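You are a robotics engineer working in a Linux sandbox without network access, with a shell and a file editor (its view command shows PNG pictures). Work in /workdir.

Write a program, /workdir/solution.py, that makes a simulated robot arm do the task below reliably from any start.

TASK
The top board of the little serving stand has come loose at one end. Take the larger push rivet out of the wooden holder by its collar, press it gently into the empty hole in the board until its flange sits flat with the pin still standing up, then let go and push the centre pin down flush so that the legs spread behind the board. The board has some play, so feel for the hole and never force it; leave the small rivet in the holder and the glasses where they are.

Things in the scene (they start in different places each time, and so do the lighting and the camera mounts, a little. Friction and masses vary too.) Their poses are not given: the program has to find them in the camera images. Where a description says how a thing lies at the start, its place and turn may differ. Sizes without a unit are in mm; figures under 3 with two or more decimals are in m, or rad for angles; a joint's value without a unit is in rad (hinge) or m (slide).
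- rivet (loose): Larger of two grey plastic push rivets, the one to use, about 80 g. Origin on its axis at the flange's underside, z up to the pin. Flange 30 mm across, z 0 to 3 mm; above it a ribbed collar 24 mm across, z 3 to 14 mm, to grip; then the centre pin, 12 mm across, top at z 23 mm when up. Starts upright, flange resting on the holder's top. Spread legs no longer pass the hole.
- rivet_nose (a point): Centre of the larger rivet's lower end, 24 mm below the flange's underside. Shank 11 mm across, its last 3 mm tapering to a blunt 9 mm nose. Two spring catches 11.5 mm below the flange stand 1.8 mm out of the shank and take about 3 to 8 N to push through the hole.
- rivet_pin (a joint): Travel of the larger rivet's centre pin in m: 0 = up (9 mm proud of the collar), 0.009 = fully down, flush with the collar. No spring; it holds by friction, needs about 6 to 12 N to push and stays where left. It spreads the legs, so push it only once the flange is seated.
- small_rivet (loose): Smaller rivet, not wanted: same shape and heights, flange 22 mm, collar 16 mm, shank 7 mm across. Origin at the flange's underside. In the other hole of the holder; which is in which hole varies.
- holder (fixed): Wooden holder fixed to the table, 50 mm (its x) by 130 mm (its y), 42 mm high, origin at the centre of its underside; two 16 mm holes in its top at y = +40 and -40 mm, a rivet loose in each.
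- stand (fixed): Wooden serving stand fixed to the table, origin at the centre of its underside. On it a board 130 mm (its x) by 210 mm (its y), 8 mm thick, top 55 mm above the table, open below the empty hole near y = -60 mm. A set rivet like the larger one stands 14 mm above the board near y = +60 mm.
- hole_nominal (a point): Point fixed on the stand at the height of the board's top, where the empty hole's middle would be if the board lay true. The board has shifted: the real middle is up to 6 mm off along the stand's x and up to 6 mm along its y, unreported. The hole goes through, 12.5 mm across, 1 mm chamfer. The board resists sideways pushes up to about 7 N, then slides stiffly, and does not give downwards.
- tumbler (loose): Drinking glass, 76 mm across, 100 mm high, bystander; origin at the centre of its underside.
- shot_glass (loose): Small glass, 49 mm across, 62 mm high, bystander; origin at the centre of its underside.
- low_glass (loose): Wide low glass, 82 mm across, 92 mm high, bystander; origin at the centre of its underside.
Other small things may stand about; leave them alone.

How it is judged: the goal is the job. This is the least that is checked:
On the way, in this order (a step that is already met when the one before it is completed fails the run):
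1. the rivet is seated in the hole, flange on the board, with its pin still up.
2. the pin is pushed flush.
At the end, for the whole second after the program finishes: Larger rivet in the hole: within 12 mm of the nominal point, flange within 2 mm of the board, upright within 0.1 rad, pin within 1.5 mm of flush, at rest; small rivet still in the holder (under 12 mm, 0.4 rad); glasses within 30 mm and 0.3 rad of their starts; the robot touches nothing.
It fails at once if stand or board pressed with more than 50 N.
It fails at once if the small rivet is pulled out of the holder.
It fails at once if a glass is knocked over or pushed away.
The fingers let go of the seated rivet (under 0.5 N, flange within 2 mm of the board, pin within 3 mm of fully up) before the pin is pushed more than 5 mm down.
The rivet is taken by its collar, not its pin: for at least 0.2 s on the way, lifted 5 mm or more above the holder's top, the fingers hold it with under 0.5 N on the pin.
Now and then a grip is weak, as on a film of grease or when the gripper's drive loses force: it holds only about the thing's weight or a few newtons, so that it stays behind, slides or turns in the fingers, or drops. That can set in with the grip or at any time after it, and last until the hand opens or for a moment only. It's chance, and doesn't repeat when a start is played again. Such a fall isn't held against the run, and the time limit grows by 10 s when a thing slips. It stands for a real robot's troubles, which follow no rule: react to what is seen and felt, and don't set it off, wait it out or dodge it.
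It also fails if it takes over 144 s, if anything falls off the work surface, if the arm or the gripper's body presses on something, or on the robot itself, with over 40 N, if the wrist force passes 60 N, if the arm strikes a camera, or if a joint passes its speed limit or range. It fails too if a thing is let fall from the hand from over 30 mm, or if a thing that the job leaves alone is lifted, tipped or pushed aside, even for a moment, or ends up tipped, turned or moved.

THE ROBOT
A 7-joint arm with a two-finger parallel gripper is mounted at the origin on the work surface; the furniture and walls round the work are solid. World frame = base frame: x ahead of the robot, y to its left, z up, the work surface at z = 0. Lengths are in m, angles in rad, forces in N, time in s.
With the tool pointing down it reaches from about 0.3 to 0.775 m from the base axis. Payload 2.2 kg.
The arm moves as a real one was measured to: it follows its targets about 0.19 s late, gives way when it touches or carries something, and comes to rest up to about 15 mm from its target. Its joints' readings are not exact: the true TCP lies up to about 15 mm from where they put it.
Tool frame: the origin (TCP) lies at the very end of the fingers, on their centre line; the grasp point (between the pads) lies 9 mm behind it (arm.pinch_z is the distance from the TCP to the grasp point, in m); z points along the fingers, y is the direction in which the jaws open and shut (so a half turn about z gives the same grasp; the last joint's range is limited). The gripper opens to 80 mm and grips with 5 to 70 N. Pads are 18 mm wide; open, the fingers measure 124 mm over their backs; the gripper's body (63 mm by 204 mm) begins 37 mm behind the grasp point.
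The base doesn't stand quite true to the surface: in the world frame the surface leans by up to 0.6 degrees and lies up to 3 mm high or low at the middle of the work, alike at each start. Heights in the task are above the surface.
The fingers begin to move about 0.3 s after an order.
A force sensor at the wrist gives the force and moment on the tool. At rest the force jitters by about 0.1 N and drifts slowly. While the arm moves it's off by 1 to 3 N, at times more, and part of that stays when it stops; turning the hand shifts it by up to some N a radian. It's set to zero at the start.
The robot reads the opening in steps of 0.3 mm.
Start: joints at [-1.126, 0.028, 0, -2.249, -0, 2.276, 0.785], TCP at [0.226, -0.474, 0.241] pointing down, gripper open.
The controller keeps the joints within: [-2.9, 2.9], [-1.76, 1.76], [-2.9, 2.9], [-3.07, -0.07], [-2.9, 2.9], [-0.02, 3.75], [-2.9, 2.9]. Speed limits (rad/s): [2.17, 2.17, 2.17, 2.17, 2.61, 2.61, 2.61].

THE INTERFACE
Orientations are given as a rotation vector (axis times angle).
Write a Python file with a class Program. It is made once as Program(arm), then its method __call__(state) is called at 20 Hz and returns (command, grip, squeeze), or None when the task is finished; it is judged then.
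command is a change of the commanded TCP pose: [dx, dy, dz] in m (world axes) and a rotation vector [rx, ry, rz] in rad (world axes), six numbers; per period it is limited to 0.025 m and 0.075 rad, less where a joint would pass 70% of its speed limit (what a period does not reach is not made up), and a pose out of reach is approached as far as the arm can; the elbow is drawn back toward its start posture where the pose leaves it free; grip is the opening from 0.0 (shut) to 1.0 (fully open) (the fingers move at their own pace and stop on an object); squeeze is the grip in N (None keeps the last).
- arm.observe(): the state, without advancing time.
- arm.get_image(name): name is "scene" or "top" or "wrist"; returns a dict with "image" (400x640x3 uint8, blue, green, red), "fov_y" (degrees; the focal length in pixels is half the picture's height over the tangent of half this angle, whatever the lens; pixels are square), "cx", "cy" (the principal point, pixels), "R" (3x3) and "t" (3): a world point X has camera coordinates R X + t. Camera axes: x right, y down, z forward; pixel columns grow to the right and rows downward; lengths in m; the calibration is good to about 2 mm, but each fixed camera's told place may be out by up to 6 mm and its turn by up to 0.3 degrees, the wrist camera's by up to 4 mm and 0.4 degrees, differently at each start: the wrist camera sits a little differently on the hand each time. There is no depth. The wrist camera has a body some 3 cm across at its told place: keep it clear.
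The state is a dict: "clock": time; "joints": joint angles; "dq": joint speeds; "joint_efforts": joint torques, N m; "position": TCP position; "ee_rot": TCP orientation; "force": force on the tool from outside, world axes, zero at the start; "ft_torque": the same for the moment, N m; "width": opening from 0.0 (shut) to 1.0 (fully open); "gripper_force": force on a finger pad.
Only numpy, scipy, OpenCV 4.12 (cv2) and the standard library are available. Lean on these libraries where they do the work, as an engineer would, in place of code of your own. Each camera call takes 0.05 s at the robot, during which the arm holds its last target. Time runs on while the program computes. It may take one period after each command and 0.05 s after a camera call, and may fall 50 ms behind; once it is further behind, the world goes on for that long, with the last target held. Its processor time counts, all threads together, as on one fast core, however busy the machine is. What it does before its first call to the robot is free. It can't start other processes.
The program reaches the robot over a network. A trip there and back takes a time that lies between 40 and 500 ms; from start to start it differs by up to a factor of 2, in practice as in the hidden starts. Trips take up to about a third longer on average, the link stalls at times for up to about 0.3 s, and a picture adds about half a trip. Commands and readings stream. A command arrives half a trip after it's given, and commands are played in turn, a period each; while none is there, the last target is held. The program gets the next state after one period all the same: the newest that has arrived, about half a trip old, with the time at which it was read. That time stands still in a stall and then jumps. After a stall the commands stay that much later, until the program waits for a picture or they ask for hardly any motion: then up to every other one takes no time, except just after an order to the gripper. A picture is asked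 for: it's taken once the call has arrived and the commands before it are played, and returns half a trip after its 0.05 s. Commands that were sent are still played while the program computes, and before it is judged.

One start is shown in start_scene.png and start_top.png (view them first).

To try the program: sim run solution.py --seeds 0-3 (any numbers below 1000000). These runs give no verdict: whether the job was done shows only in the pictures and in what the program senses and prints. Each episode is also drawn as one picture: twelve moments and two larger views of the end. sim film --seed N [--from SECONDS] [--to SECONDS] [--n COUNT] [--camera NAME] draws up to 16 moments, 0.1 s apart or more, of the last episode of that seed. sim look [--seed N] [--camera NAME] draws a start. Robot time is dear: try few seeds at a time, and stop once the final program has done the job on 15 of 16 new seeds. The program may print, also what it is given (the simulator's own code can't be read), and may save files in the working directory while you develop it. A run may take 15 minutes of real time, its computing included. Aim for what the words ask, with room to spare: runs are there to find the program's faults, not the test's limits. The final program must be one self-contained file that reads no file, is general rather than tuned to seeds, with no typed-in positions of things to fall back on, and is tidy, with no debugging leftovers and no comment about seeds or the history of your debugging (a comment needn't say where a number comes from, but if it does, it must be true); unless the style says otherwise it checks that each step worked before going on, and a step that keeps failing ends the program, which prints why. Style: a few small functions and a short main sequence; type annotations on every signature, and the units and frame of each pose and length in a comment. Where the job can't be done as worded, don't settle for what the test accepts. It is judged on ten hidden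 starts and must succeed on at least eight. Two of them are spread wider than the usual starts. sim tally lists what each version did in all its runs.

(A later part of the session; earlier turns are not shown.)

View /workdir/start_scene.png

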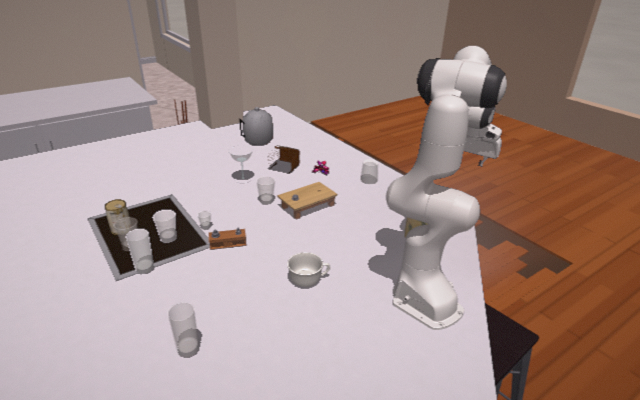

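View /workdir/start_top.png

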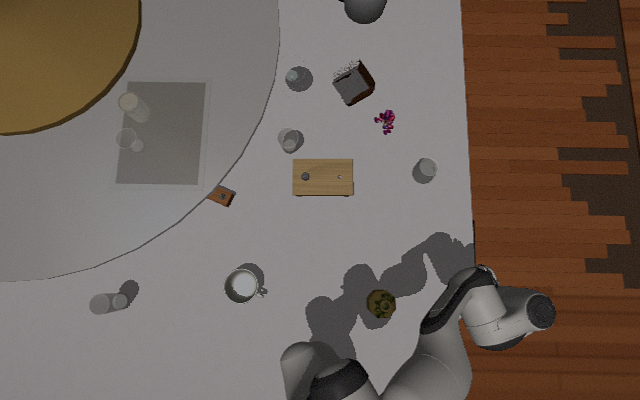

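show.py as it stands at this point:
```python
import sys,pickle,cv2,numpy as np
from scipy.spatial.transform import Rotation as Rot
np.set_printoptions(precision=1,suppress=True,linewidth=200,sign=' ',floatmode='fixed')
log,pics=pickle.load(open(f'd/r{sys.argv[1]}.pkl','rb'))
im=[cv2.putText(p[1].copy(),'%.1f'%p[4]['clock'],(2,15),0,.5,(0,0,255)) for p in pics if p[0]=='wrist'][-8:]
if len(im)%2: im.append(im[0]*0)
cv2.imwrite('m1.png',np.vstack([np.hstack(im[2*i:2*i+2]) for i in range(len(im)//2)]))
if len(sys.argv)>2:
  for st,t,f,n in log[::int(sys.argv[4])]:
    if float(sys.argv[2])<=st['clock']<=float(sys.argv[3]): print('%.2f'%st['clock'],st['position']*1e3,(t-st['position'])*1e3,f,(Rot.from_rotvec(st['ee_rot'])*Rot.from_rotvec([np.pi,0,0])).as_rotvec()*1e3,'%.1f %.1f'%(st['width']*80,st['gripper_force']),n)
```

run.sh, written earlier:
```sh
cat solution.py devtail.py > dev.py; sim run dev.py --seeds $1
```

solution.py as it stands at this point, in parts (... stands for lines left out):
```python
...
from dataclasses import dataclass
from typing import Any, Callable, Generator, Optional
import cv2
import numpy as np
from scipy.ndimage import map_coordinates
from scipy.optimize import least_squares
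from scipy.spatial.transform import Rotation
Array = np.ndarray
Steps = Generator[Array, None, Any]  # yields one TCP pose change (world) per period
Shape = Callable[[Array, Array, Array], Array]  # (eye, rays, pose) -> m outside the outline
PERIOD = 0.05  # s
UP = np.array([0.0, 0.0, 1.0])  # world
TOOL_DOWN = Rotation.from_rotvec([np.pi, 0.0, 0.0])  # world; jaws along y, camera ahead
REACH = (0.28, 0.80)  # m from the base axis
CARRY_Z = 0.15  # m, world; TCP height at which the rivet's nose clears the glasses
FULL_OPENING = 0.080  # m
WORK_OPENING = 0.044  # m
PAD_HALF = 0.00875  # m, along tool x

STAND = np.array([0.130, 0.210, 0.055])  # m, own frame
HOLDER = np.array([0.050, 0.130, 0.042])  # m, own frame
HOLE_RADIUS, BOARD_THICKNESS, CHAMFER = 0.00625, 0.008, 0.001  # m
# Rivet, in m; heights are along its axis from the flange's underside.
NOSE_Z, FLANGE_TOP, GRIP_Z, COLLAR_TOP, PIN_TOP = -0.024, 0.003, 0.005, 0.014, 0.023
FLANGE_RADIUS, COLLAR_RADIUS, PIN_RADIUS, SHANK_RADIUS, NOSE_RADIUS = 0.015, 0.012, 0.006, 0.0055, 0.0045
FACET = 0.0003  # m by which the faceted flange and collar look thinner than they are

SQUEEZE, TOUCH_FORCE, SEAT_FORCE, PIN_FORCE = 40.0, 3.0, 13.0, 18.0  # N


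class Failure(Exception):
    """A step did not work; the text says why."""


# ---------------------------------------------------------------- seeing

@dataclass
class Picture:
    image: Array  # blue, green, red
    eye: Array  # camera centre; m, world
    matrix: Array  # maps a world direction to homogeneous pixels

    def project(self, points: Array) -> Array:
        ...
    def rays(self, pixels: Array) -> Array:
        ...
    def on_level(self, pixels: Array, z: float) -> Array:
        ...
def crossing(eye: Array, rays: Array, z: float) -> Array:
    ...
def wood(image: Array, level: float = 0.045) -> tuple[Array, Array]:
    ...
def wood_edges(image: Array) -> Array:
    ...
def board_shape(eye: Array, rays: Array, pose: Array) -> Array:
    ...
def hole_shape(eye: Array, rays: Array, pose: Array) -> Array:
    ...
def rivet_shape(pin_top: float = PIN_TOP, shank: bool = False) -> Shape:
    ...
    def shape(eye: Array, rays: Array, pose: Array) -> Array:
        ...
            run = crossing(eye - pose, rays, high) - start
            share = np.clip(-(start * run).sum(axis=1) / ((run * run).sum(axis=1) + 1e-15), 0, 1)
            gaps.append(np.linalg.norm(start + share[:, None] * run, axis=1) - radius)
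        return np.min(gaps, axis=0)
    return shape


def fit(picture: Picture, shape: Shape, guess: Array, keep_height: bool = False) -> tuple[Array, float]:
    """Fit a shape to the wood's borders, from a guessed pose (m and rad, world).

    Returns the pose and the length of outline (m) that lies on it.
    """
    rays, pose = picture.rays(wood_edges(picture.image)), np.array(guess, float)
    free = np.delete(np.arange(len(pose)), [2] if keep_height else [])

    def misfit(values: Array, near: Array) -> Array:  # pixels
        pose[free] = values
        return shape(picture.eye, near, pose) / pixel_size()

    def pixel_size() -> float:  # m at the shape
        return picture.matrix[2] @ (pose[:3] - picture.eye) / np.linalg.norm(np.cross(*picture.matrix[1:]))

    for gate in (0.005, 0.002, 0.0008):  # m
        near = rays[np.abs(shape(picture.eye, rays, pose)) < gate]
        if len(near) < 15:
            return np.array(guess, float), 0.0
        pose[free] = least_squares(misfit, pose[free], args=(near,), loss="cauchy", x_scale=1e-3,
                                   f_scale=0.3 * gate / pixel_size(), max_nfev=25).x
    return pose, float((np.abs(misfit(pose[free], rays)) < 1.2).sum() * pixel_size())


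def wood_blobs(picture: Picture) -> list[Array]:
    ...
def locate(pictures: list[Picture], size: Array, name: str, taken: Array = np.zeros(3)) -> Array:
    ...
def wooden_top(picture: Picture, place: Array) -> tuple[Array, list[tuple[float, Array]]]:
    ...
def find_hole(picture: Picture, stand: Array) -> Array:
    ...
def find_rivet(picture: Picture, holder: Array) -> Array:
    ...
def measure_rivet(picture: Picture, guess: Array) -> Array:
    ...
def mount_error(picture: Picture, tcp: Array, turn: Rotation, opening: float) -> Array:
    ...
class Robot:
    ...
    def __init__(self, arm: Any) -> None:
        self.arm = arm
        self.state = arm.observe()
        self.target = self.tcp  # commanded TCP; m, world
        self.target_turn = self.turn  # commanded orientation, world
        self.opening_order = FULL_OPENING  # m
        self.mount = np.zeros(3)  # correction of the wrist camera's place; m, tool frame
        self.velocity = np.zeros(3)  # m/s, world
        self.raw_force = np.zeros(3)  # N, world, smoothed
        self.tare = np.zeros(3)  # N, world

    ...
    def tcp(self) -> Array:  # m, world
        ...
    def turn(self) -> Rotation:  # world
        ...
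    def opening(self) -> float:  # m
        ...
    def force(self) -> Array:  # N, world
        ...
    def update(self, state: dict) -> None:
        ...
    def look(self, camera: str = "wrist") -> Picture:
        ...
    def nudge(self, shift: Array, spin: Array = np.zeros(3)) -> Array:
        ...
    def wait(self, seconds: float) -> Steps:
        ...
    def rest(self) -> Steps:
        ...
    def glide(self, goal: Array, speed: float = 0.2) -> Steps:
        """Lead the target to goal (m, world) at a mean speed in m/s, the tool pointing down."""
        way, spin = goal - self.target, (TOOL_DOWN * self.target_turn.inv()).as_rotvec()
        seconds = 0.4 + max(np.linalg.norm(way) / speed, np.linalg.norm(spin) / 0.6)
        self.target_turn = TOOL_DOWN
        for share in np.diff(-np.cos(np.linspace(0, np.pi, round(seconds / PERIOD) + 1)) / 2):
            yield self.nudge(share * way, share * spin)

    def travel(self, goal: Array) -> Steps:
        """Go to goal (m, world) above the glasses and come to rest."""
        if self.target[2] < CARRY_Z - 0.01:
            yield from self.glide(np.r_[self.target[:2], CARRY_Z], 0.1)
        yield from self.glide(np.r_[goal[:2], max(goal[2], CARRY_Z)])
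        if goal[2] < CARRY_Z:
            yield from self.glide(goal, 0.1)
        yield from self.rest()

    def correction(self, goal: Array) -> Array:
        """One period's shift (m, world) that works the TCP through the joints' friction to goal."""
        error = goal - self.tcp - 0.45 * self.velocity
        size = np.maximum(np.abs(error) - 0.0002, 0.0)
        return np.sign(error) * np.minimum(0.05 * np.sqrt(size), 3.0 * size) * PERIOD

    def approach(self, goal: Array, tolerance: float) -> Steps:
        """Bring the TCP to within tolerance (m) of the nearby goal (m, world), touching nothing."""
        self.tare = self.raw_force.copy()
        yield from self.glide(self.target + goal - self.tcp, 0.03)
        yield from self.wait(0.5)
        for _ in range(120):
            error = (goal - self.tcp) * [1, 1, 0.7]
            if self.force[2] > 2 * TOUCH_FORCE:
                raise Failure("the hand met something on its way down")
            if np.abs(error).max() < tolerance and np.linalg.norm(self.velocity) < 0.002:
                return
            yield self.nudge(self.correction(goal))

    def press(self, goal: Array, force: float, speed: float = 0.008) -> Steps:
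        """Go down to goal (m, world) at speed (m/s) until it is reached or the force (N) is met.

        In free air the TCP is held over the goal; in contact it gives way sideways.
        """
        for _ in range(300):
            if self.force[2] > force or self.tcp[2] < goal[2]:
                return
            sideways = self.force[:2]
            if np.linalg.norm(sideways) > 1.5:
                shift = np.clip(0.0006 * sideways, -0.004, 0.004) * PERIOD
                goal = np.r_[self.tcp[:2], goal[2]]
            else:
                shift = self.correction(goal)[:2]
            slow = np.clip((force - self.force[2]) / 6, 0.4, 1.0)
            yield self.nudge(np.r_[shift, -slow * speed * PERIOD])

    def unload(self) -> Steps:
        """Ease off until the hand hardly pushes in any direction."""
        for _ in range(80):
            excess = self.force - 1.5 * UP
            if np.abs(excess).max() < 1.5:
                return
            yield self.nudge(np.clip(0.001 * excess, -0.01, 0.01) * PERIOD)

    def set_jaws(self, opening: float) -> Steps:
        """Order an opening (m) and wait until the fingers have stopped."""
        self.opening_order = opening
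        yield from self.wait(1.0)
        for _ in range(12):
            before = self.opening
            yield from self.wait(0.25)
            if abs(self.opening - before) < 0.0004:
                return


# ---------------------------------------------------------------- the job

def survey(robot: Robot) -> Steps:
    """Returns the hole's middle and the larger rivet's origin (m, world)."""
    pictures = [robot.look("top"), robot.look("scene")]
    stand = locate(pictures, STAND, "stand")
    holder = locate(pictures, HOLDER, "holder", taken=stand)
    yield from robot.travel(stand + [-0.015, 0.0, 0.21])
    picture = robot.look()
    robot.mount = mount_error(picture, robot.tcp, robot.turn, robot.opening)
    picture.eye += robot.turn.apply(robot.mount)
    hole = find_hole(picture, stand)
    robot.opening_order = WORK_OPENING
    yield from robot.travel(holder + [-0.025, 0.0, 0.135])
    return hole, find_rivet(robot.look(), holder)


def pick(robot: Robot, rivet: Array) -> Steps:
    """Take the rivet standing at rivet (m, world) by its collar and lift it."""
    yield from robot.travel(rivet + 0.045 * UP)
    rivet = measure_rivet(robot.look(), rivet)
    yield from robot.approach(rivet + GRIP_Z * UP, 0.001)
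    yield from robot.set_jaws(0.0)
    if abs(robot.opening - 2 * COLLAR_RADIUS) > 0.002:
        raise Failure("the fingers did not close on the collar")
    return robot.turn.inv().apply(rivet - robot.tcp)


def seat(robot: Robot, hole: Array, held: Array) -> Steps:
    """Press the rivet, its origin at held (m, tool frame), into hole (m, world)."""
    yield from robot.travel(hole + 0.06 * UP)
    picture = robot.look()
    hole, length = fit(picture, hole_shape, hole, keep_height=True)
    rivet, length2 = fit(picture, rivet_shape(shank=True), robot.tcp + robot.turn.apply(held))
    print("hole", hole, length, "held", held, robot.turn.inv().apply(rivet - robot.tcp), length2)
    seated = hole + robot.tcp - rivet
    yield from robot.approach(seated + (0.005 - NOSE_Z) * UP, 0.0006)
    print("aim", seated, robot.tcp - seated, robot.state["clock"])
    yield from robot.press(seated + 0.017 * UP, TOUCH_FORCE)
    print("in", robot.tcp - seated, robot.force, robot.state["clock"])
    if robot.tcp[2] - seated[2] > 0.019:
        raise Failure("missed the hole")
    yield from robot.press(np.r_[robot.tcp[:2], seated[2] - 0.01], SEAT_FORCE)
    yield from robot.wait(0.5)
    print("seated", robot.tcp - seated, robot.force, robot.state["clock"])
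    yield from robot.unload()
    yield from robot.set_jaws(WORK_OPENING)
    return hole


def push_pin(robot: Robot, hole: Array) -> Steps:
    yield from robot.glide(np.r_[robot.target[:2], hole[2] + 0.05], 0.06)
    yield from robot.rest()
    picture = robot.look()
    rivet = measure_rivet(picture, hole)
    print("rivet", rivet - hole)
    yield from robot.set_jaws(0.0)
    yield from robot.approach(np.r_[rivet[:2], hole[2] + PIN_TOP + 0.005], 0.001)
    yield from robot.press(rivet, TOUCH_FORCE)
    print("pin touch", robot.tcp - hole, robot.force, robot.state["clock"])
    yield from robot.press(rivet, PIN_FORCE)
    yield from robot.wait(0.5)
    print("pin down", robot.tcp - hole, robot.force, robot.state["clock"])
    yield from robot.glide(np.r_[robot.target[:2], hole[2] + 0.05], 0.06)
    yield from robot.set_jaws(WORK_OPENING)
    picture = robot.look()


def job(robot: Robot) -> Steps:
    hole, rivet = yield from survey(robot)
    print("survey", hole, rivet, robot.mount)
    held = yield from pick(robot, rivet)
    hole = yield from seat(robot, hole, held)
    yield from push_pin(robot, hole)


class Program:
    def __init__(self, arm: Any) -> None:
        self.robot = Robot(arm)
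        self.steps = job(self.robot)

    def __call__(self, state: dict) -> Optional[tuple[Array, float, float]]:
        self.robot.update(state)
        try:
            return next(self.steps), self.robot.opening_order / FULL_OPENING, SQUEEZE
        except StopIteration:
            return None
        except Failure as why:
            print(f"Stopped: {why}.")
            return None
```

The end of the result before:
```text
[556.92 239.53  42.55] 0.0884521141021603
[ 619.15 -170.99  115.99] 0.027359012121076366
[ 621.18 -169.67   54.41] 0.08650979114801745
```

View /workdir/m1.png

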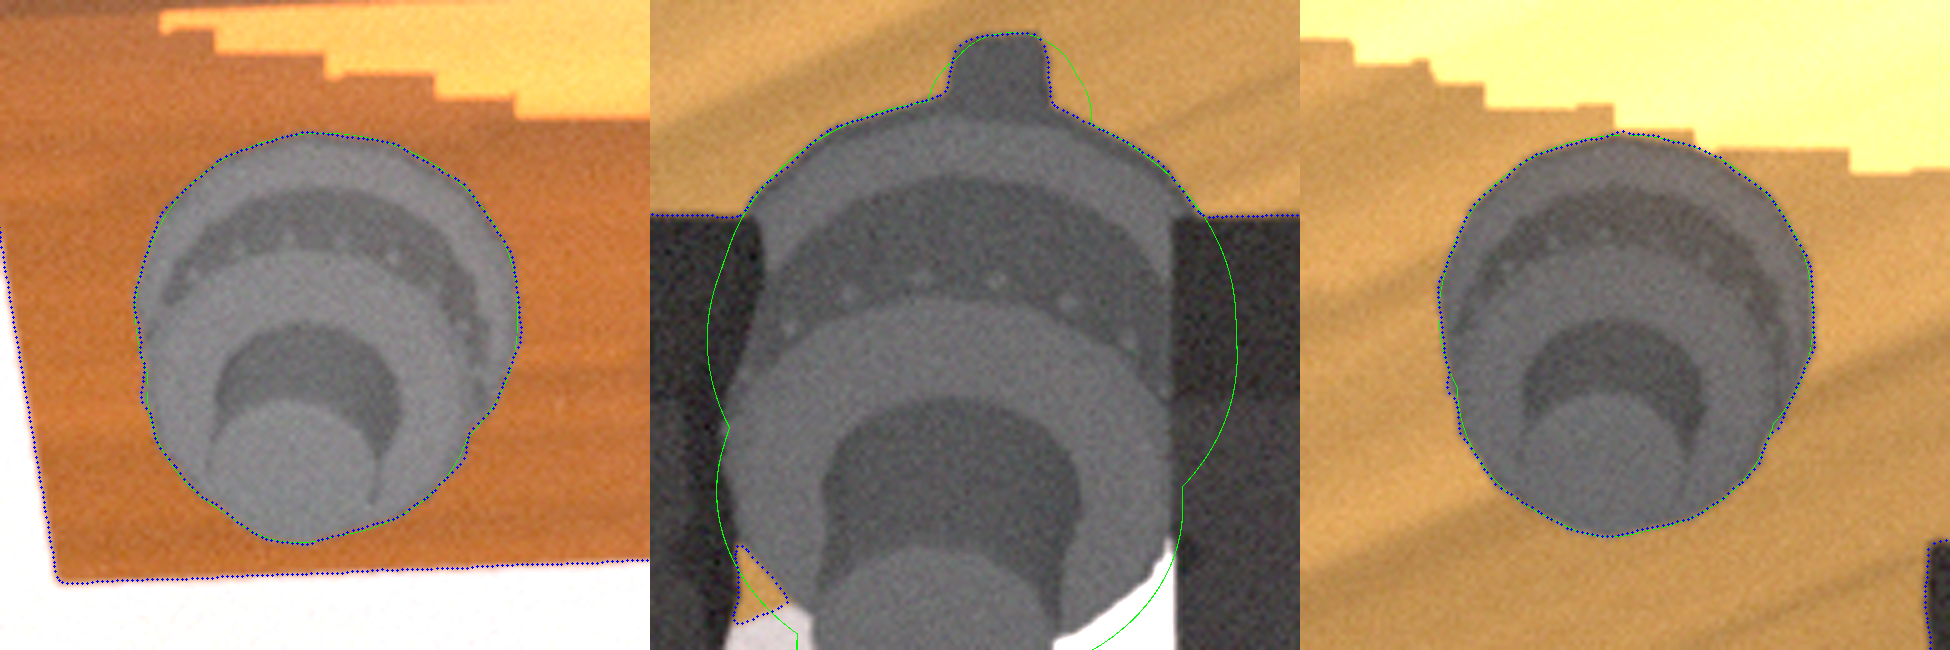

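```bash
cd /workdir; python3 - <<'E'
s=open('solution.py').read()
s=s.replace("FACET = 0.0003 ","FACET = 0.00045 ").replace("40.0, 3.0, 13.0, 18.0","40.0, 3.0, 12.0, 15.0")
s=s.replace("keep_height: bool = False) -> tuple[Array, float]:","known: tuple[int, ...] = ()) -> tuple[Array, float]:")
s=s.replace("[2] if keep_height else [])","list(known))")
s=s.replace("from a guessed pose (m and rad, world).\n","from a guessed pose (m and rad, world) whose known entries stay.\n")
s=s.replace("""        self.velocity = np.zeros(3)""","""        self.lead = np.zeros(3)  # target minus TCP when the arm comes down against its friction; m, world
        self.velocity = np.zeros(3)""")
a=s.index('    def travel('); b=s.index('    def correction(')
s=s[:a]+'''    def rise(self, z: float) -> Steps:
        """Take the load off the arm, then go straight up to z (m, world)."""
        yield from self.glide(self.tcp, 0.05)
        yield from self.glide(np.r_[self.target[:2], z], 0.07)

    def travel(self, goal: Array) -> Steps:
        """Go to goal (m, world) above the glasses and come to rest."""
        if self.target[2] < CARRY_Z - 0.01:
            yield from self.rise(CARRY_Z)
        yield from self.glide(np.r_[goal[:2], max(goal[2], CARRY_Z)])
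        if goal[2] < CARRY_Z:
            yield from self.glide(goal, 0.1)
        yield from self.rest()
        self.lead = self.target - self.tcp

'''+s[b:]
a=s.index('    def approach('); b=s.index('    def set_jaws(')
s=s[:a]+'''    def approach(self, goal: Array, tolerance: float) -> Steps:
        """Bring the TCP down to within tolerance (m) of the nearby goal (m, world), touching nothing."""
        self.tare = self.raw_force.copy()
        yield from self.glide(goal + self.lead, 0.035)
        yield from self.wait(0.5)
        for _ in range(140):
            if self.force[2] > 2 * TOUCH_FORCE:
                raise Failure("the hand met something on its way down")
            error = (goal - self.tcp) * [1, 1, 0.7]
            if np.abs(error).max() < tolerance and np.linalg.norm(self.velocity) < 0.002:
                break
            yield self.nudge(self.correction(goal))
        if np.abs(error).max() > 0.003:
            raise Failure("the arm does not reach its goal")
        self.lead = self.target - self.tcp

    def press(self, goal: Array, force: float, speed: float = 0.007) -> Steps:
        """Go down at speed (m/s) until goal (m, world) is reached or the force (N) is met.

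        In free air the TCP is held over the goal; in contact it gives way sideways.
        """
        for _ in range(300):
            if self.force[2] > force or self.tcp[2] < goal[2]:
                return
            sideways = self.force[:2]
            if np.linalg.norm(sideways) > 1.2:
                shift = np.clip(0.0012 * sideways, -0.005, 0.005) * PERIOD
                goal = np.r_[self.tcp[:2], goal[2]]
            else:
                shift = self.correction(goal)[:2]
            yield self.nudge(np.r_[shift, -speed * PERIOD])

'''+s[b:]
a=s.index('def survey('); b=s.index('class Program')
s=s[:a]+'''def survey(robot: Robot) -> Steps:
    """Returns the hole's middle and the rough middle of the holder's top (m, world)."""
    pictures = [robot.look("top"), robot.look("scene")]
    stand = locate(pictures, STAND, "stand")
    holder = locate(pictures, HOLDER, "holder", taken=stand)
    yield from robot.travel(stand + [-0.015, 0.0, 0.21])
    picture = robot.look()
    robot.mount = mount_error(picture, robot.tcp, robot.turn, robot.opening)
    picture.eye += robot.turn.apply(robot.mount)
    return find_hole(picture, stand), holder


def grasp(robot: Robot, rivet: Array) -> Steps:
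    """Close on the collar of the rivet near rivet (m, world). Returns its origin (m, tool frame)."""
    yield from robot.travel(rivet + 0.045 * UP)
    rivet = measure_rivet(robot.look(), rivet)
    yield from robot.approach(rivet + GRIP_Z * UP, 0.001)
    yield from robot.set_jaws(0.0)
    print("grasp", rivet, robot.opening, robot.state["gripper_force"], robot.state["clock"])
    check_grip(robot)
    return robot.turn.inv().apply(rivet - robot.tcp)


def check_grip(robot: Robot) -> None:
    if abs(robot.opening - 2 * COLLAR_RADIUS) > 0.003:
        raise Slip("the collar is not between the fingers")


def aim(robot: Robot, hole: Array, held: Array) -> Array:
    """TCP (m, world) at which the rivet, its origin near held (m, tool frame), sits in hole (m, world)."""
    picture = robot.look()
    check_grip(robot)
    hole, rim = fit(picture, hole_shape, hole, known=(2,))
    guesses = [robot.tcp + robot.turn.apply(held) - slid * UP for slid in (0.0, 0.005, 0.010)]
    rivet, arc = max((fit(picture, rivet_shape(), g, known=(0,)) for g in guesses), key=lambda f: f[1])
    print("hole", hole, rim, "held", held, robot.turn.inv().apply(rivet - robot.tcp), arc)
    if rim < 0.012 or arc < 0.010:
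        raise Failure("the hole and the rivet in the hand are not both to be seen")
    return hole + robot.tcp - rivet


def seat(robot: Robot, hole: Array, held: Array) -> Steps:
    """Press the rivet, its origin at held (m, tool frame), into hole (m, world) and let go."""
    for offset in (0.0, 0.003, -0.003, 0.006, -0.006):  # m along world x, which the camera sees least well
        yield from robot.travel(hole + 0.06 * UP)
        seated = aim(robot, hole, held) + [offset, 0.0, 0.0]
        yield from robot.approach(seated + (0.005 - NOSE_Z) * UP, 0.0007)
        print("aim", seated, robot.tcp - seated, robot.state["clock"])
        yield from robot.press(seated + 0.017 * UP, 2 * TOUCH_FORCE)
        print("in", robot.tcp - seated, robot.force, robot.state["clock"])
        check_grip(robot)
        if robot.tcp[2] - seated[2] < 0.018:
            break
    else:
        raise Failure("the nose does not find the hole")
    for force in (SEAT_FORCE, 1.5 * SEAT_FORCE):
        yield from robot.press(np.r_[robot.tcp[:2], hole[2]], force)
        yield from robot.rest()
        print("seated", robot.tcp - seated, robot.force, robot.state["clock"])
        if robot.tcp[2] - seated[2] < 0.004:
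            break
    yield from robot.glide(robot.tcp, 0.03)
    yield from robot.set_jaws(WORK_OPENING)
    return np.r_[robot.tcp[:2], hole[2]]


def push_pin(robot: Robot, hole: Array) -> Steps:
    yield from robot.rise(hole[2] + 0.055)
    yield from robot.rest()
    picture = robot.look()
    rivet = measure_rivet(picture, hole)
    print("rivet", rivet - hole)
    yield from robot.set_jaws(0.0)
    yield from robot.approach(np.r_[rivet[:2], hole[2] + PIN_TOP + 0.005], 0.0015)
    yield from robot.press(rivet, TOUCH_FORCE)
    print("pin touch", robot.tcp - hole, robot.force, robot.state["clock"])
    yield from robot.press(np.r_[robot.tcp[:2], hole[2]], PIN_FORCE)
    yield from robot.rest()
    print("pin down", robot.tcp - hole, robot.force, robot.state["clock"])
    yield from robot.rise(hole[2] + 0.055)
    yield from robot.set_jaws(WORK_OPENING)
    picture = robot.look()


def job(robot: Robot) -> Steps:
    hole, holder = yield from survey(robot)
    print("survey", hole, holder, robot.mount)
    for _ in range(3):
        robot.opening_order = WORK_OPENING
        yield from robot.travel(holder + [-0.025, 0.0, 0.135])
        rivet = find_rivet(robot.look(), holder)
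        try:
            held = yield from grasp(robot, rivet)
            hole = yield from seat(robot, hole, held)
            break
        except Slip as why:
            print("SLIP", why, robot.opening, robot.state["clock"])
            robot.look("top"); robot.look("scene")
    yield from push_pin(robot, hole)


'''+s[b:]
s=s.replace('''

# ---------------------------------------------------------------- seeing''','''

class Slip(Failure):
    """The rivet is no longer held by its collar."""


# ---------------------------------------------------------------- seeing''')
open('solution.py','w').write(s)
E
bash run.sh 10-15
```

```text
seed 10: ran (7.62 s, 0.12 s of it while the program computed)
  peaks (forces smoothed over 0.04 s; joint_speed as a share of its limit): {'wrist_N': 0.49, 'joint_speed': 0.16}
  printed:
    Stopped: the fingertips are not recognised in the wrist picture.
    tag 7670
seed 11: ran (59.02 s, 0.23 s of it while the program computed)
  peaks (forces smoothed over 0.04 s; joint_speed as a share of its limit): {'wrist_N': 17.87, 'joint_speed': 0.21}
  printed:
    survey [ 0.5884 -0.2002  0.0571] [0.5563 0.3356 0.042 ] [ 0.0044 -0.0004 -0.0005]
    grasp [0.5776 0.3671 0.0445] 0.02262857142857143 39.99458782374859 18.375
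    hole [ 0.5878 -0.1947  0.0571] 0.025635231917141316 held [0.0002 0.0005 0.0062] [0.0002 0.0001 0.004 ] 0.024716953582098945
    aim [ 0.5877 -0.1946  0.0612] [-0.0003  0.0005  0.0298] 28.6417
    in [0.     0.0002 0.017 ] [ 0.0119  0.2099 -0.0281] 31.2
    seated [ 0.001   0.0012 -0.0008] [-4.5115  2.0478 15.1294] 37.2833
    rivet [-0.0022 -0.0019 -0.0032]
    pin touch [-0.0018 -0.0021  0.0217] [-1.1314  0.6435  3.0106] 49.0667
    pin down [-0.002  -0.0015  0.0121] [-3.7421  1.5997 17.2099] 53.2083
    tag 3042
seed 12: ran (60.83 s, 0.21 s of it while the program computed)
  peaks (forces smoothed over 0.04 s; joint_speed as a share of its limit): {'wrist_N': 19.14, 'joint_speed': 0.19}
  printed:
    survey [ 0.4994 -0.2277  0.0552] [0.5879 0.1001 0.042 ] [-0.0002  0.0005  0.0031]
    grasp [0.6031 0.1375 0.0431] 0.02262857142857143 39.99950587749481 18.0833
    hole [ 0.4992 -0.224   0.0552] 0.028179500217916126 held [0.     0.     0.0068] [-0.     -0.0002  0.0057] 0.025732759744678795
    aim [ 0.4993 -0.2242  0.0609] [-0.      0.0002  0.0298] 30.0333
    in [-0.0007  0.0004  0.0167] [ 0.1344 -0.0524 -0.1773] 32.55
    seated [ 0.0006  0.0008 -0.0015] [-4.6805  2.6638 16.8854] 38.4917
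    rivet [-0.0017 -0.0012 -0.0023]
    pin touch [-0.0022 -0.001   0.0223] [-1.4418  0.834   3.2596] 51.0167
    pin down [-0.0023 -0.0003  0.0127] [-4.3338  2.3903 18.0678] 54.7417
    tag 7511
seed 13: ran (59.47 s, 0.23 s of it while the program computed)
  peaks (forces smoothed over 0.04 s; joint_speed as a share of its limit): {'wrist_N': 19.61, 'joint_speed': 0.21}
  printed:
    survey [ 0.4979 -0.0382  0.0566] [0.3879 0.3409 0.042 ] [ 0.0014 -0.0015  0.0023]
    grasp [0.4171 0.3766 0.0427] 0.022880000000000005 39.99027080833912 18.5667
    hole [ 0.4956 -0.0336  0.0566] 0.02587013579297665 held [ 0.0001 -0.0001  0.0051] [ 0.0001 -0.0001  0.0029] 0.02343636296951005
    aim [ 0.4955 -0.0337  0.0595] [-0.0001  0.0001  0.0299] 30.1
    in [-0.0003  0.0001  0.0169] [-0.166   0.2025  0.3877] 32.575
    seated [ 0.0005  0.0012 -0.0008] [-6.1526  0.9182 18.9606] 38.0833
    rivet [-0.0015 -0.0009 -0.0029]
    pin touch [-0.0012 -0.0012  0.0213] [-1.5036 -0.0488  3.1165] 49.8833
    pin down [-0.0015 -0.0005  0.0118] [-4.7885  0.762  18.8278] 53.6583
    tag 0831
seed 14: ran (59.85 s, 0.23 s of it while the program computed)
  peaks (forces smoothed over 0.04 s; joint_speed as a share of its limit): {'wrist_N': 17.79, 'joint_speed': 0.22}
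  printed:
    survey [ 0.7103 -0.1373  0.0589] [0.5079 0.3195 0.042 ] [ 0.0032 -0.0006  0.0014]
    grasp [0.5187 0.346  0.0438] 0.02262857142857143 39.99633528292179 18.7583
    hole [ 0.7086 -0.1338  0.0589] 0.02655537005722544 held [ 0.0003 -0.0001  0.0053] [ 0.0003 -0.0001  0.0036] 0.022413583534943562
    aim [ 0.7084 -0.1339  0.0625] [-0.0005  0.0001  0.0297] 29.0417
    in [0.     0.0005 0.0169] [0.0462 0.3515 0.3998] 31.5917
    seated [ 0.0007  0.0013 -0.0006] [-5.1004  1.407  16.1448] 37.775
    rivet [-0.0013 -0.0013 -0.0023]
    pin touch [-0.0012 -0.0013  0.022 ] [-0.7735  0.2331  3.1468] 49.65
    pin down [-0.0012 -0.0007  0.0124] [-4.747   1.2406 16.9431] 54.025
    tag 1318
seed 15: ran (59.67 s, 0.22 s of it while the program computed)
  peaks (forces smoothed over 0.04 s; joint_speed as a share of its limit): {'wrist_N': 18.87, 'joint_speed': 0.22}
  printed:
    survey [ 0.5511 -0.0554  0.0566] [0.4521 0.1545 0.042 ] [0.0003 0.004  0.0031]
    grasp [0.4885 0.1877 0.0418] 0.022880000000000005 39.99971553683281 19.2083
    hole [ 0.5499 -0.0509  0.0566] 0.027796526301814405 held [-0.0002  0.0001  0.0053] [-0.0003 -0.0001  0.0045] 0.024122251878663174
    aim [ 0.5502 -0.0509  0.0611] [-0.0003  0.0005  0.0298] 27.925
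    in [-0.0001  0.0002  0.0168] [-0.5361  0.0308  0.3854] 30.6667
    seated [ 0.0005  0.0011 -0.002 ] [-6.1229  0.9089 18.9598] 36.4667
    rivet [-0.0013 -0.0012 -0.0023]
    pin touch [-0.001  -0.0015  0.022 ] [-1.2629 -0.0422  3.0766] 49.8
    pin down [-0.0015 -0.0008  0.0125] [-4.2513  0.7638 18.2868] 53.775
    tag 9001
seed 10 drawn, picture: /workdir/pics/film_9_10.png
seed 11 drawn, picture: /workdir/pics/film_9_11.png
seed 12 drawn, picture: /workdir/pics/film_9_12.png
seed 13 drawn, picture: /workdir/pics/film_9_13.png
seed 14 drawn, picture: /workdir/pics/film_9_14.png
seed 15 drawn, picture: /workdir/pics/film_9_15.png
6 run
```

```bash
cd /workdir; python3 - <<'E'
import pickle,cv2,numpy as np
L=lambda t:pickle.load(open(f'd/r{t}.pkl','rb'))[1]
im=[L('7670')[2][1]]+[L(t)[5][1] for t in ('3042','7511','0831','1318','9001')]
cv2.imwrite('m2.png',np.vstack([np.hstack(im[2*i:2*i+2]) for i in range(3)]))
E
python3 show.py 0831 17 55 10
```

View /workdir/m2.png

```text
17.37 [ 416.7  376.4   49.0] [ 1.6  6.1 -4.7] [ 0.3  0.2 -0.3] [-14.2   8.2   9.8] 44.0 0.0 grasp/set_jaws/wait
17.86 [ 416.9  376.2   48.1] [ 1.5  6.3 -3.8] [ 0.1  0.0 -0.3] [-14.4   8.1   7.7] 44.0 0.0 grasp/set_jaws/wait
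18.37 [ 417.0  376.5   47.9] [ 1.3  5.9 -3.5] [-0.1  0.2  0.2] [-14.0   7.8   6.4] 22.9 40.0 grasp/set_jaws/wait
18.87 [ 417.0  376.6   47.9] [ 0.6  2.5 -1.5] [-0.0  0.0  0.2] [-14.2   7.6   5.4] 22.9 40.0 seat/travel/rise/glide
19.37 [ 417.1  376.5   47.9] [-0.1  0.0  4.5] [-0.2  0.5  0.1] [-14.1   7.7   4.0] 22.9 40.0 seat/travel/rise/glide
19.86 [ 417.4  376.3   47.9] [-0.3  0.3 36.1] [-0.5  1.3  0.0] [-13.4   8.1   1.4] 22.9 40.0 seat/travel/rise/glide
20.34 [ 419.9  377.4   58.7] [-2.9 -0.8 67.0] [-2.2 -0.6 -2.2] [-6.6 -1.1 -0.4] 22.9 40.0 seat/travel/rise/glide
20.85 [ 425.3  379.6  104.1] [-8.3 -3.0 45.2] [ 0.1  0.2 -1.1] [ -0.6 -13.9  -3.0] 22.9 40.0 seat/travel/rise/glide
21.35 [ 425.5  379.0  138.0] [ -3.5 -28.0  12.0] [ 0.4  0.3 -1.1] [ -1.6 -15.9  -4.6] 22.9 40.0 seat/travel/glide
21.86 [ 426.4  371.8  143.3] [  13.8 -114.3    6.7] [ 0.2  0.5 -1.1] [ -6.0 -13.9  -4.5] 22.9 40.0 seat/travel/glide
22.35 [ 432.7  335.0  143.0] [  32.4 -204.7    7.0] [-0.0  0.9 -1.0] [-19.5  -1.8  -3.4] 22.9 40.0 seat/travel/glide
22.84 [ 456.0  223.9  143.7] [  31.0 -205.9    6.3] [ 0.3  0.6 -1.2] [-27.9  12.7  -7.2] 22.9 40.0 seat/travel/glide
23.36 [ 478.5   89.1  145.5] [  19.1 -125.7    4.5] [ 0.1  0.0 -1.7] [-24.0  17.9  -8.2] 22.9 40.0 seat/travel/glide
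23.71 [ 486.9   14.5  146.3] [ 11.0 -52.7 -14.7] [ 0.4 -0.5 -1.4] [-18.6  18.3  -7.5] 22.9 40.0 seat/travel/glide
24.35 [493.4 -40.5 150.5] [  4.5   2.3 -33.9] [ 0.3  0.1 -1.1] [-13.5   7.1  -5.7] 22.9 40.0 seat/travel/rest/wait
24.87 [493.7 -38.5 124.5] [ 4.2  0.3 -7.9] [-0.1  0.1 -1.0] [-13.3  13.2  -3.2] 22.9 40.0 seat/travel/rest/wait
25.36 [493.6 -38.5 116.5] [ 4.3  0.3  0.1] [ 0.1  0.1 -1.0] [-10.8  15.9  -3.9] 22.9 40.0 seat/travel/rest
26.81 [493.9 -37.7 116.2] [ 4.6  1.0 -8.3] [-0.1  0.1  0.1] [-2.8 15.6 -5.8] 22.9 40.0 seat/approach/glide
27.33 [494.3 -37.0 115.0] [  5.2   3.0 -23.5] [ 0.0  0.0  0.3] [-1.4 13.8 -4.9] 22.9 40.0 seat/approach/glide
27.82 [494.6 -34.9 101.0] [  5.1   1.3 -12.4] [ 0.1 -0.2  0.0] [-2.0 12.9 -0.2] 22.9 40.0 seat/approach/wait
28.32 [494.6 -33.3  89.8] [ 5.2 -0.6 -0.3] [-0.1 -0.1  0.0] [-1.2 14.8  2.7] 22.9 40.0 seat/approach
28.79 [495.2 -33.2  89.9] [ 4.5 -1.3 -1.0] [-0.3 -0.2  0.1] [  1.1  14.0   1.8] 22.9 40.0 seat/approach
29.33 [495.7 -33.6  90.2] [ 3.7 -0.9 -2.3] [-0.1 -0.2 -0.2] [  3.2  12.9   0.0] 22.9 40.0 seat/approach
29.82 [495.6 -33.7  90.0] [ 3.8 -0.8 -3.0] [-0.0 -0.1 -0.1] [ 5.0 13.2 -1.1] 22.9 40.0 seat/approach
30.31 [495.4 -33.6  89.0] [ 4.1 -1.0 -3.9] [-0.0 -0.2 -0.2] [ 6.2 13.9 -1.1] 22.9 40.0 seat/press
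30.83 [495.4 -33.7  88.3] [ 4.1 -0.9 -6.7] [-0.2 -0.2 -0.1] [  6.3  13.7   0.2] 22.9 40.0 seat/press
31.33 [495.2 -33.8  85.0] [ 4.6 -0.8 -6.9] [ 0.0 -0.1 -0.0] [  6.1  13.7   1.2] 22.9 40.0 seat/press
31.82 [494.9 -33.9  81.6] [ 5.4 -0.7 -7.0] [ 0.1 -0.3 -0.1] [  6.0  13.7   2.0] 22.9 40.0 seat/press
32.33 [495.1 -33.7  78.1] [ 5.4 -0.9 -7.0] [ 0.1  0.1  0.1] [  6.0  14.0   3.0] 22.9 40.0 seat/press
32.83 [495.3 -33.5  74.6] [ 5.2 -1.2 -7.0] [-0.1  0.1  0.1] [  6.0  14.7   3.9] 22.9 40.0 seat/press
33.33 [495.7 -33.0  72.5] [ 4.5 -2.0 -8.4] [-0.5  0.8  1.3] [  6.2  13.7   5.0] 22.9 40.0 seat/press
33.83 [496.0 -32.6  71.8] [  3.4  -2.8 -11.2] [-1.2  0.8  3.4] [  6.5  12.2   5.9] 22.9 40.0 seat/press
34.33 [496.2 -32.6  71.5] [  2.3  -2.1 -14.4] [-2.0  1.5  5.7] [  6.9  11.2   5.8] 22.9 40.0 seat/press
34.83 [495.8 -32.7  68.3] [  1.3  -1.1 -14.7] [-1.8  1.3  3.8] [  6.5  11.3   6.2] 22.9 40.0 seat/press
35.33 [495.4 -32.7  59.4] [ 1.8 -0.6 -9.3] [-0.7  0.7  3.6] [ 5.3  9.4  7.3] 22.9 40.0 seat/press
35.83 [495.4 -32.7  59.4] [  1.4  -0.6 -12.8] [-0.9  0.5  4.2] [ 5.0  9.3  7.3] 22.9 40.0 seat/press
36.33 [495.6 -32.7  59.2] [  0.4  -0.3 -16.1] [-1.8  0.6  6.7] [ 4.6  8.2  7.1] 22.9 40.0 seat/press
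36.80 [495.9 -32.7  59.1] [ -1.3   0.0 -19.5] [-2.7  0.6  8.9] [ 4.3  7.0  7.1] 22.9 40.0 seat/press
37.33 [495.9 -32.6  59.0] [ -3.4   0.4 -22.9] [-4.0  0.7 11.8] [ 3.9  6.0  6.9] 22.9 40.0 seat/press
37.83 [496.0 -32.5  58.8] [ -3.5   0.3 -22.7] [-5.4  0.8 16.6] [ 3.3  2.3  7.0] 22.9 40.0 seat/rest/wait
38.33 [496.0 -32.5  58.7] [ -2.9   0.2 -19.0] [-6.3  0.8 19.2] [ 3.0  0.9  7.0] 22.9 40.0 seat/glide
38.82 [496.0 -32.5  58.7] [-0.8  0.0 -4.8] [-6.3  0.7 18.6] [ 2.9  0.8  7.0] 22.9 40.0 seat/glide
39.32 [496.2 -32.5  59.1] [-0.2 -0.0 -0.4] [-5.5  0.5 11.5] [ 2.9  0.1  7.1] 22.9 40.0 seat/set_jaws/wait
39.79 [496.3 -32.4  59.3] [-0.3 -0.1 -0.6] [-4.5  0.4  6.4] [ 3.0 -0.3  7.2] 22.9 40.0 seat/set_jaws/wait
40.33 [496.3 -32.4  59.3] [-0.3 -0.1 -0.6] [-0.2  0.0  0.9] [ 3.1 -0.4  7.0] 43.2 0.0 seat/set_jaws/wait
40.81 [496.3 -32.6  59.3] [-0.2  0.1 -0.4] [-0.1 -0.1  0.7] [ 3.1 -0.3  6.7] 44.0 0.0 push_pin/rise/glide
41.33 [496.3 -32.6  59.3] [ 0.0 -0.0  5.9] [-0.2 -0.1  0.8] [ 3.1 -0.3  6.7] 44.0 0.0 push_pin/rise/glide
41.81 [496.3 -32.6  59.3] [-0.0  0.0 38.2] [-0.1 -0.1  0.8] [ 3.1 -0.3  6.7] 44.0 0.0 push_pin/rise/glide
42.33 [501.0 -32.4  77.9] [-4.7 -0.2 33.7] [ 0.0  0.1  0.6] [  3.8 -11.6   7.1] 44.0 0.0 push_pin/rest/wait
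42.82 [503.3 -32.3 106.0] [-7.0 -0.3  5.6] [-0.2  0.2  1.1] [  5.9 -14.9   7.0] 44.0 0.0 push_pin/rest/wait
43.98 [503.3 -32.4 107.3] [-7.0 -0.2  4.3] [-0.0  0.1  0.7] [  5.9 -15.1   7.1] 44.0 0.0 push_pin/set_jaws/wait
44.48 [503.3 -32.4 107.3] [-7.0 -0.2  4.3] [-0.1  0.1  0.7] [  5.9 -15.1   7.1] 44.0 0.0 push_pin/set_jaws/wait
44.99 [503.3 -32.4 107.3] [-7.0 -0.2  4.3] [-0.0  0.1  0.7] [  5.9 -15.1   7.1] 1.0 0.0 push_pin/set_jaws/wait
45.49 [503.3 -32.4 107.3] [-7.0 -0.2  4.2] [ 0.0  0.0  0.0] [  5.9 -15.1   7.1] 0.5 0.0 push_pin/approach/glide
45.99 [503.3 -32.4 107.3] [-5.9 -1.0 -7.7] [ 0.1  0.0  0.1] [  5.9 -15.1   7.1] 0.5 0.0 push_pin/approach/glide
46.48 [501.7 -32.7 106.1] [ -3.0  -1.7 -22.3] [ 0.2  0.1  0.5] [  6.0 -11.9   6.4] 0.5 0.0 push_pin/approach/glide
46.98 [496.1 -33.5  92.0] [  2.8  -1.0 -10.0] [-0.0 -0.1  0.2] [  6.8  10.5   4.5] 0.5 0.0 push_pin/approach/wait
47.50 [495.2 -33.8  84.4] [ 3.8 -0.5 -1.5] [-0.2  0.1  0.3] [  6.3  12.5   3.9] 0.5 0.0 push_pin/approach
48.01 [495.4 -33.8  84.5] [ 3.3 -0.4 -5.1] [-0.2 -0.1  0.3] [  6.3  12.1   4.0] 0.5 0.0 push_pin/press
48.51 [495.5 -33.8  83.9] [ 2.6 -0.2 -7.9] [-0.1 -0.3  0.4] [  6.1  11.8   4.0] 0.5 0.0 push_pin/press
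48.98 [495.2 -33.8  80.4] [ 2.8 -0.0 -8.0] [-0.1  0.0  0.2] [  5.9  12.1   4.1] 0.5 0.0 push_pin/press
49.50 [495.0 -33.8  77.9] [ 2.9 -0.1 -9.0] [-0.9  0.0  2.1] [  5.7  11.7   4.3] 0.5 1.1 push_pin/press
50.00 [495.2 -33.8  77.8] [  2.3  -0.0 -12.4] [-1.7  0.0  3.7] [  5.6  11.1   4.3] 0.5 1.9 push_pin/press
50.50 [495.3 -33.8  77.7] [  0.7  -0.0 -15.7] [-2.9 -0.1  6.2] [  5.5  10.4   4.3] 0.5 3.0 push_pin/press
51.01 [495.3 -33.7  75.1] [ -1.1   0.0 -16.6] [-3.0  0.5  7.3] [ 5.3  9.6  4.5] 0.5 3.8 push_pin/press
51.49 [495.3 -33.7  74.8] [ -3.1   0.3 -19.8] [-3.5  0.6  9.3] [ 5.1  7.4  4.5] 0.5 4.7 push_pin/press
52.00 [494.9 -33.2  71.0] [ -4.6   0.2 -19.6] [-2.3  0.5  8.2] [ 4.7  3.7  5.5] 0.5 3.9 push_pin/press
52.51 [494.9 -33.2  68.7] [ -6.0   0.5 -20.7] [-3.1  0.6 11.2] [ 4.3  0.8  5.7] 0.5 5.8 push_pin/press
53.00 [494.9 -33.1  68.5] [ -7.8   0.8 -23.3] [-4.6  0.7 16.0] [ 4.1 -2.2  5.7] 0.5 8.1 push_pin/rest/wait
53.50 [494.9 -33.1  68.3] [ -7.7   0.7 -23.2] [-4.8  0.7 18.6] [ 3.6 -7.5  5.9] 0.5 9.3 push_pin/rest/wait
53.99 [494.9 -33.0  68.3] [ -4.5   0.4 -13.6] [-4.8  0.7 18.7] [ 3.5 -8.9  5.9] 0.5 9.3 push_pin/rise/glide
54.49 [494.9 -33.0  68.5] [-0.1  0.0 -0.2] [-4.5  0.8 16.1] [ 3.5 -9.2  5.9] 0.5 7.5 push_pin/rise/glide
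55.00 [495.2 -33.1  68.9] [-0.3  0.0 21.0] [-3.7  0.4  6.3] [  3.4 -10.1   5.9] 0.5 2.7 push_pin/rise/glide
```

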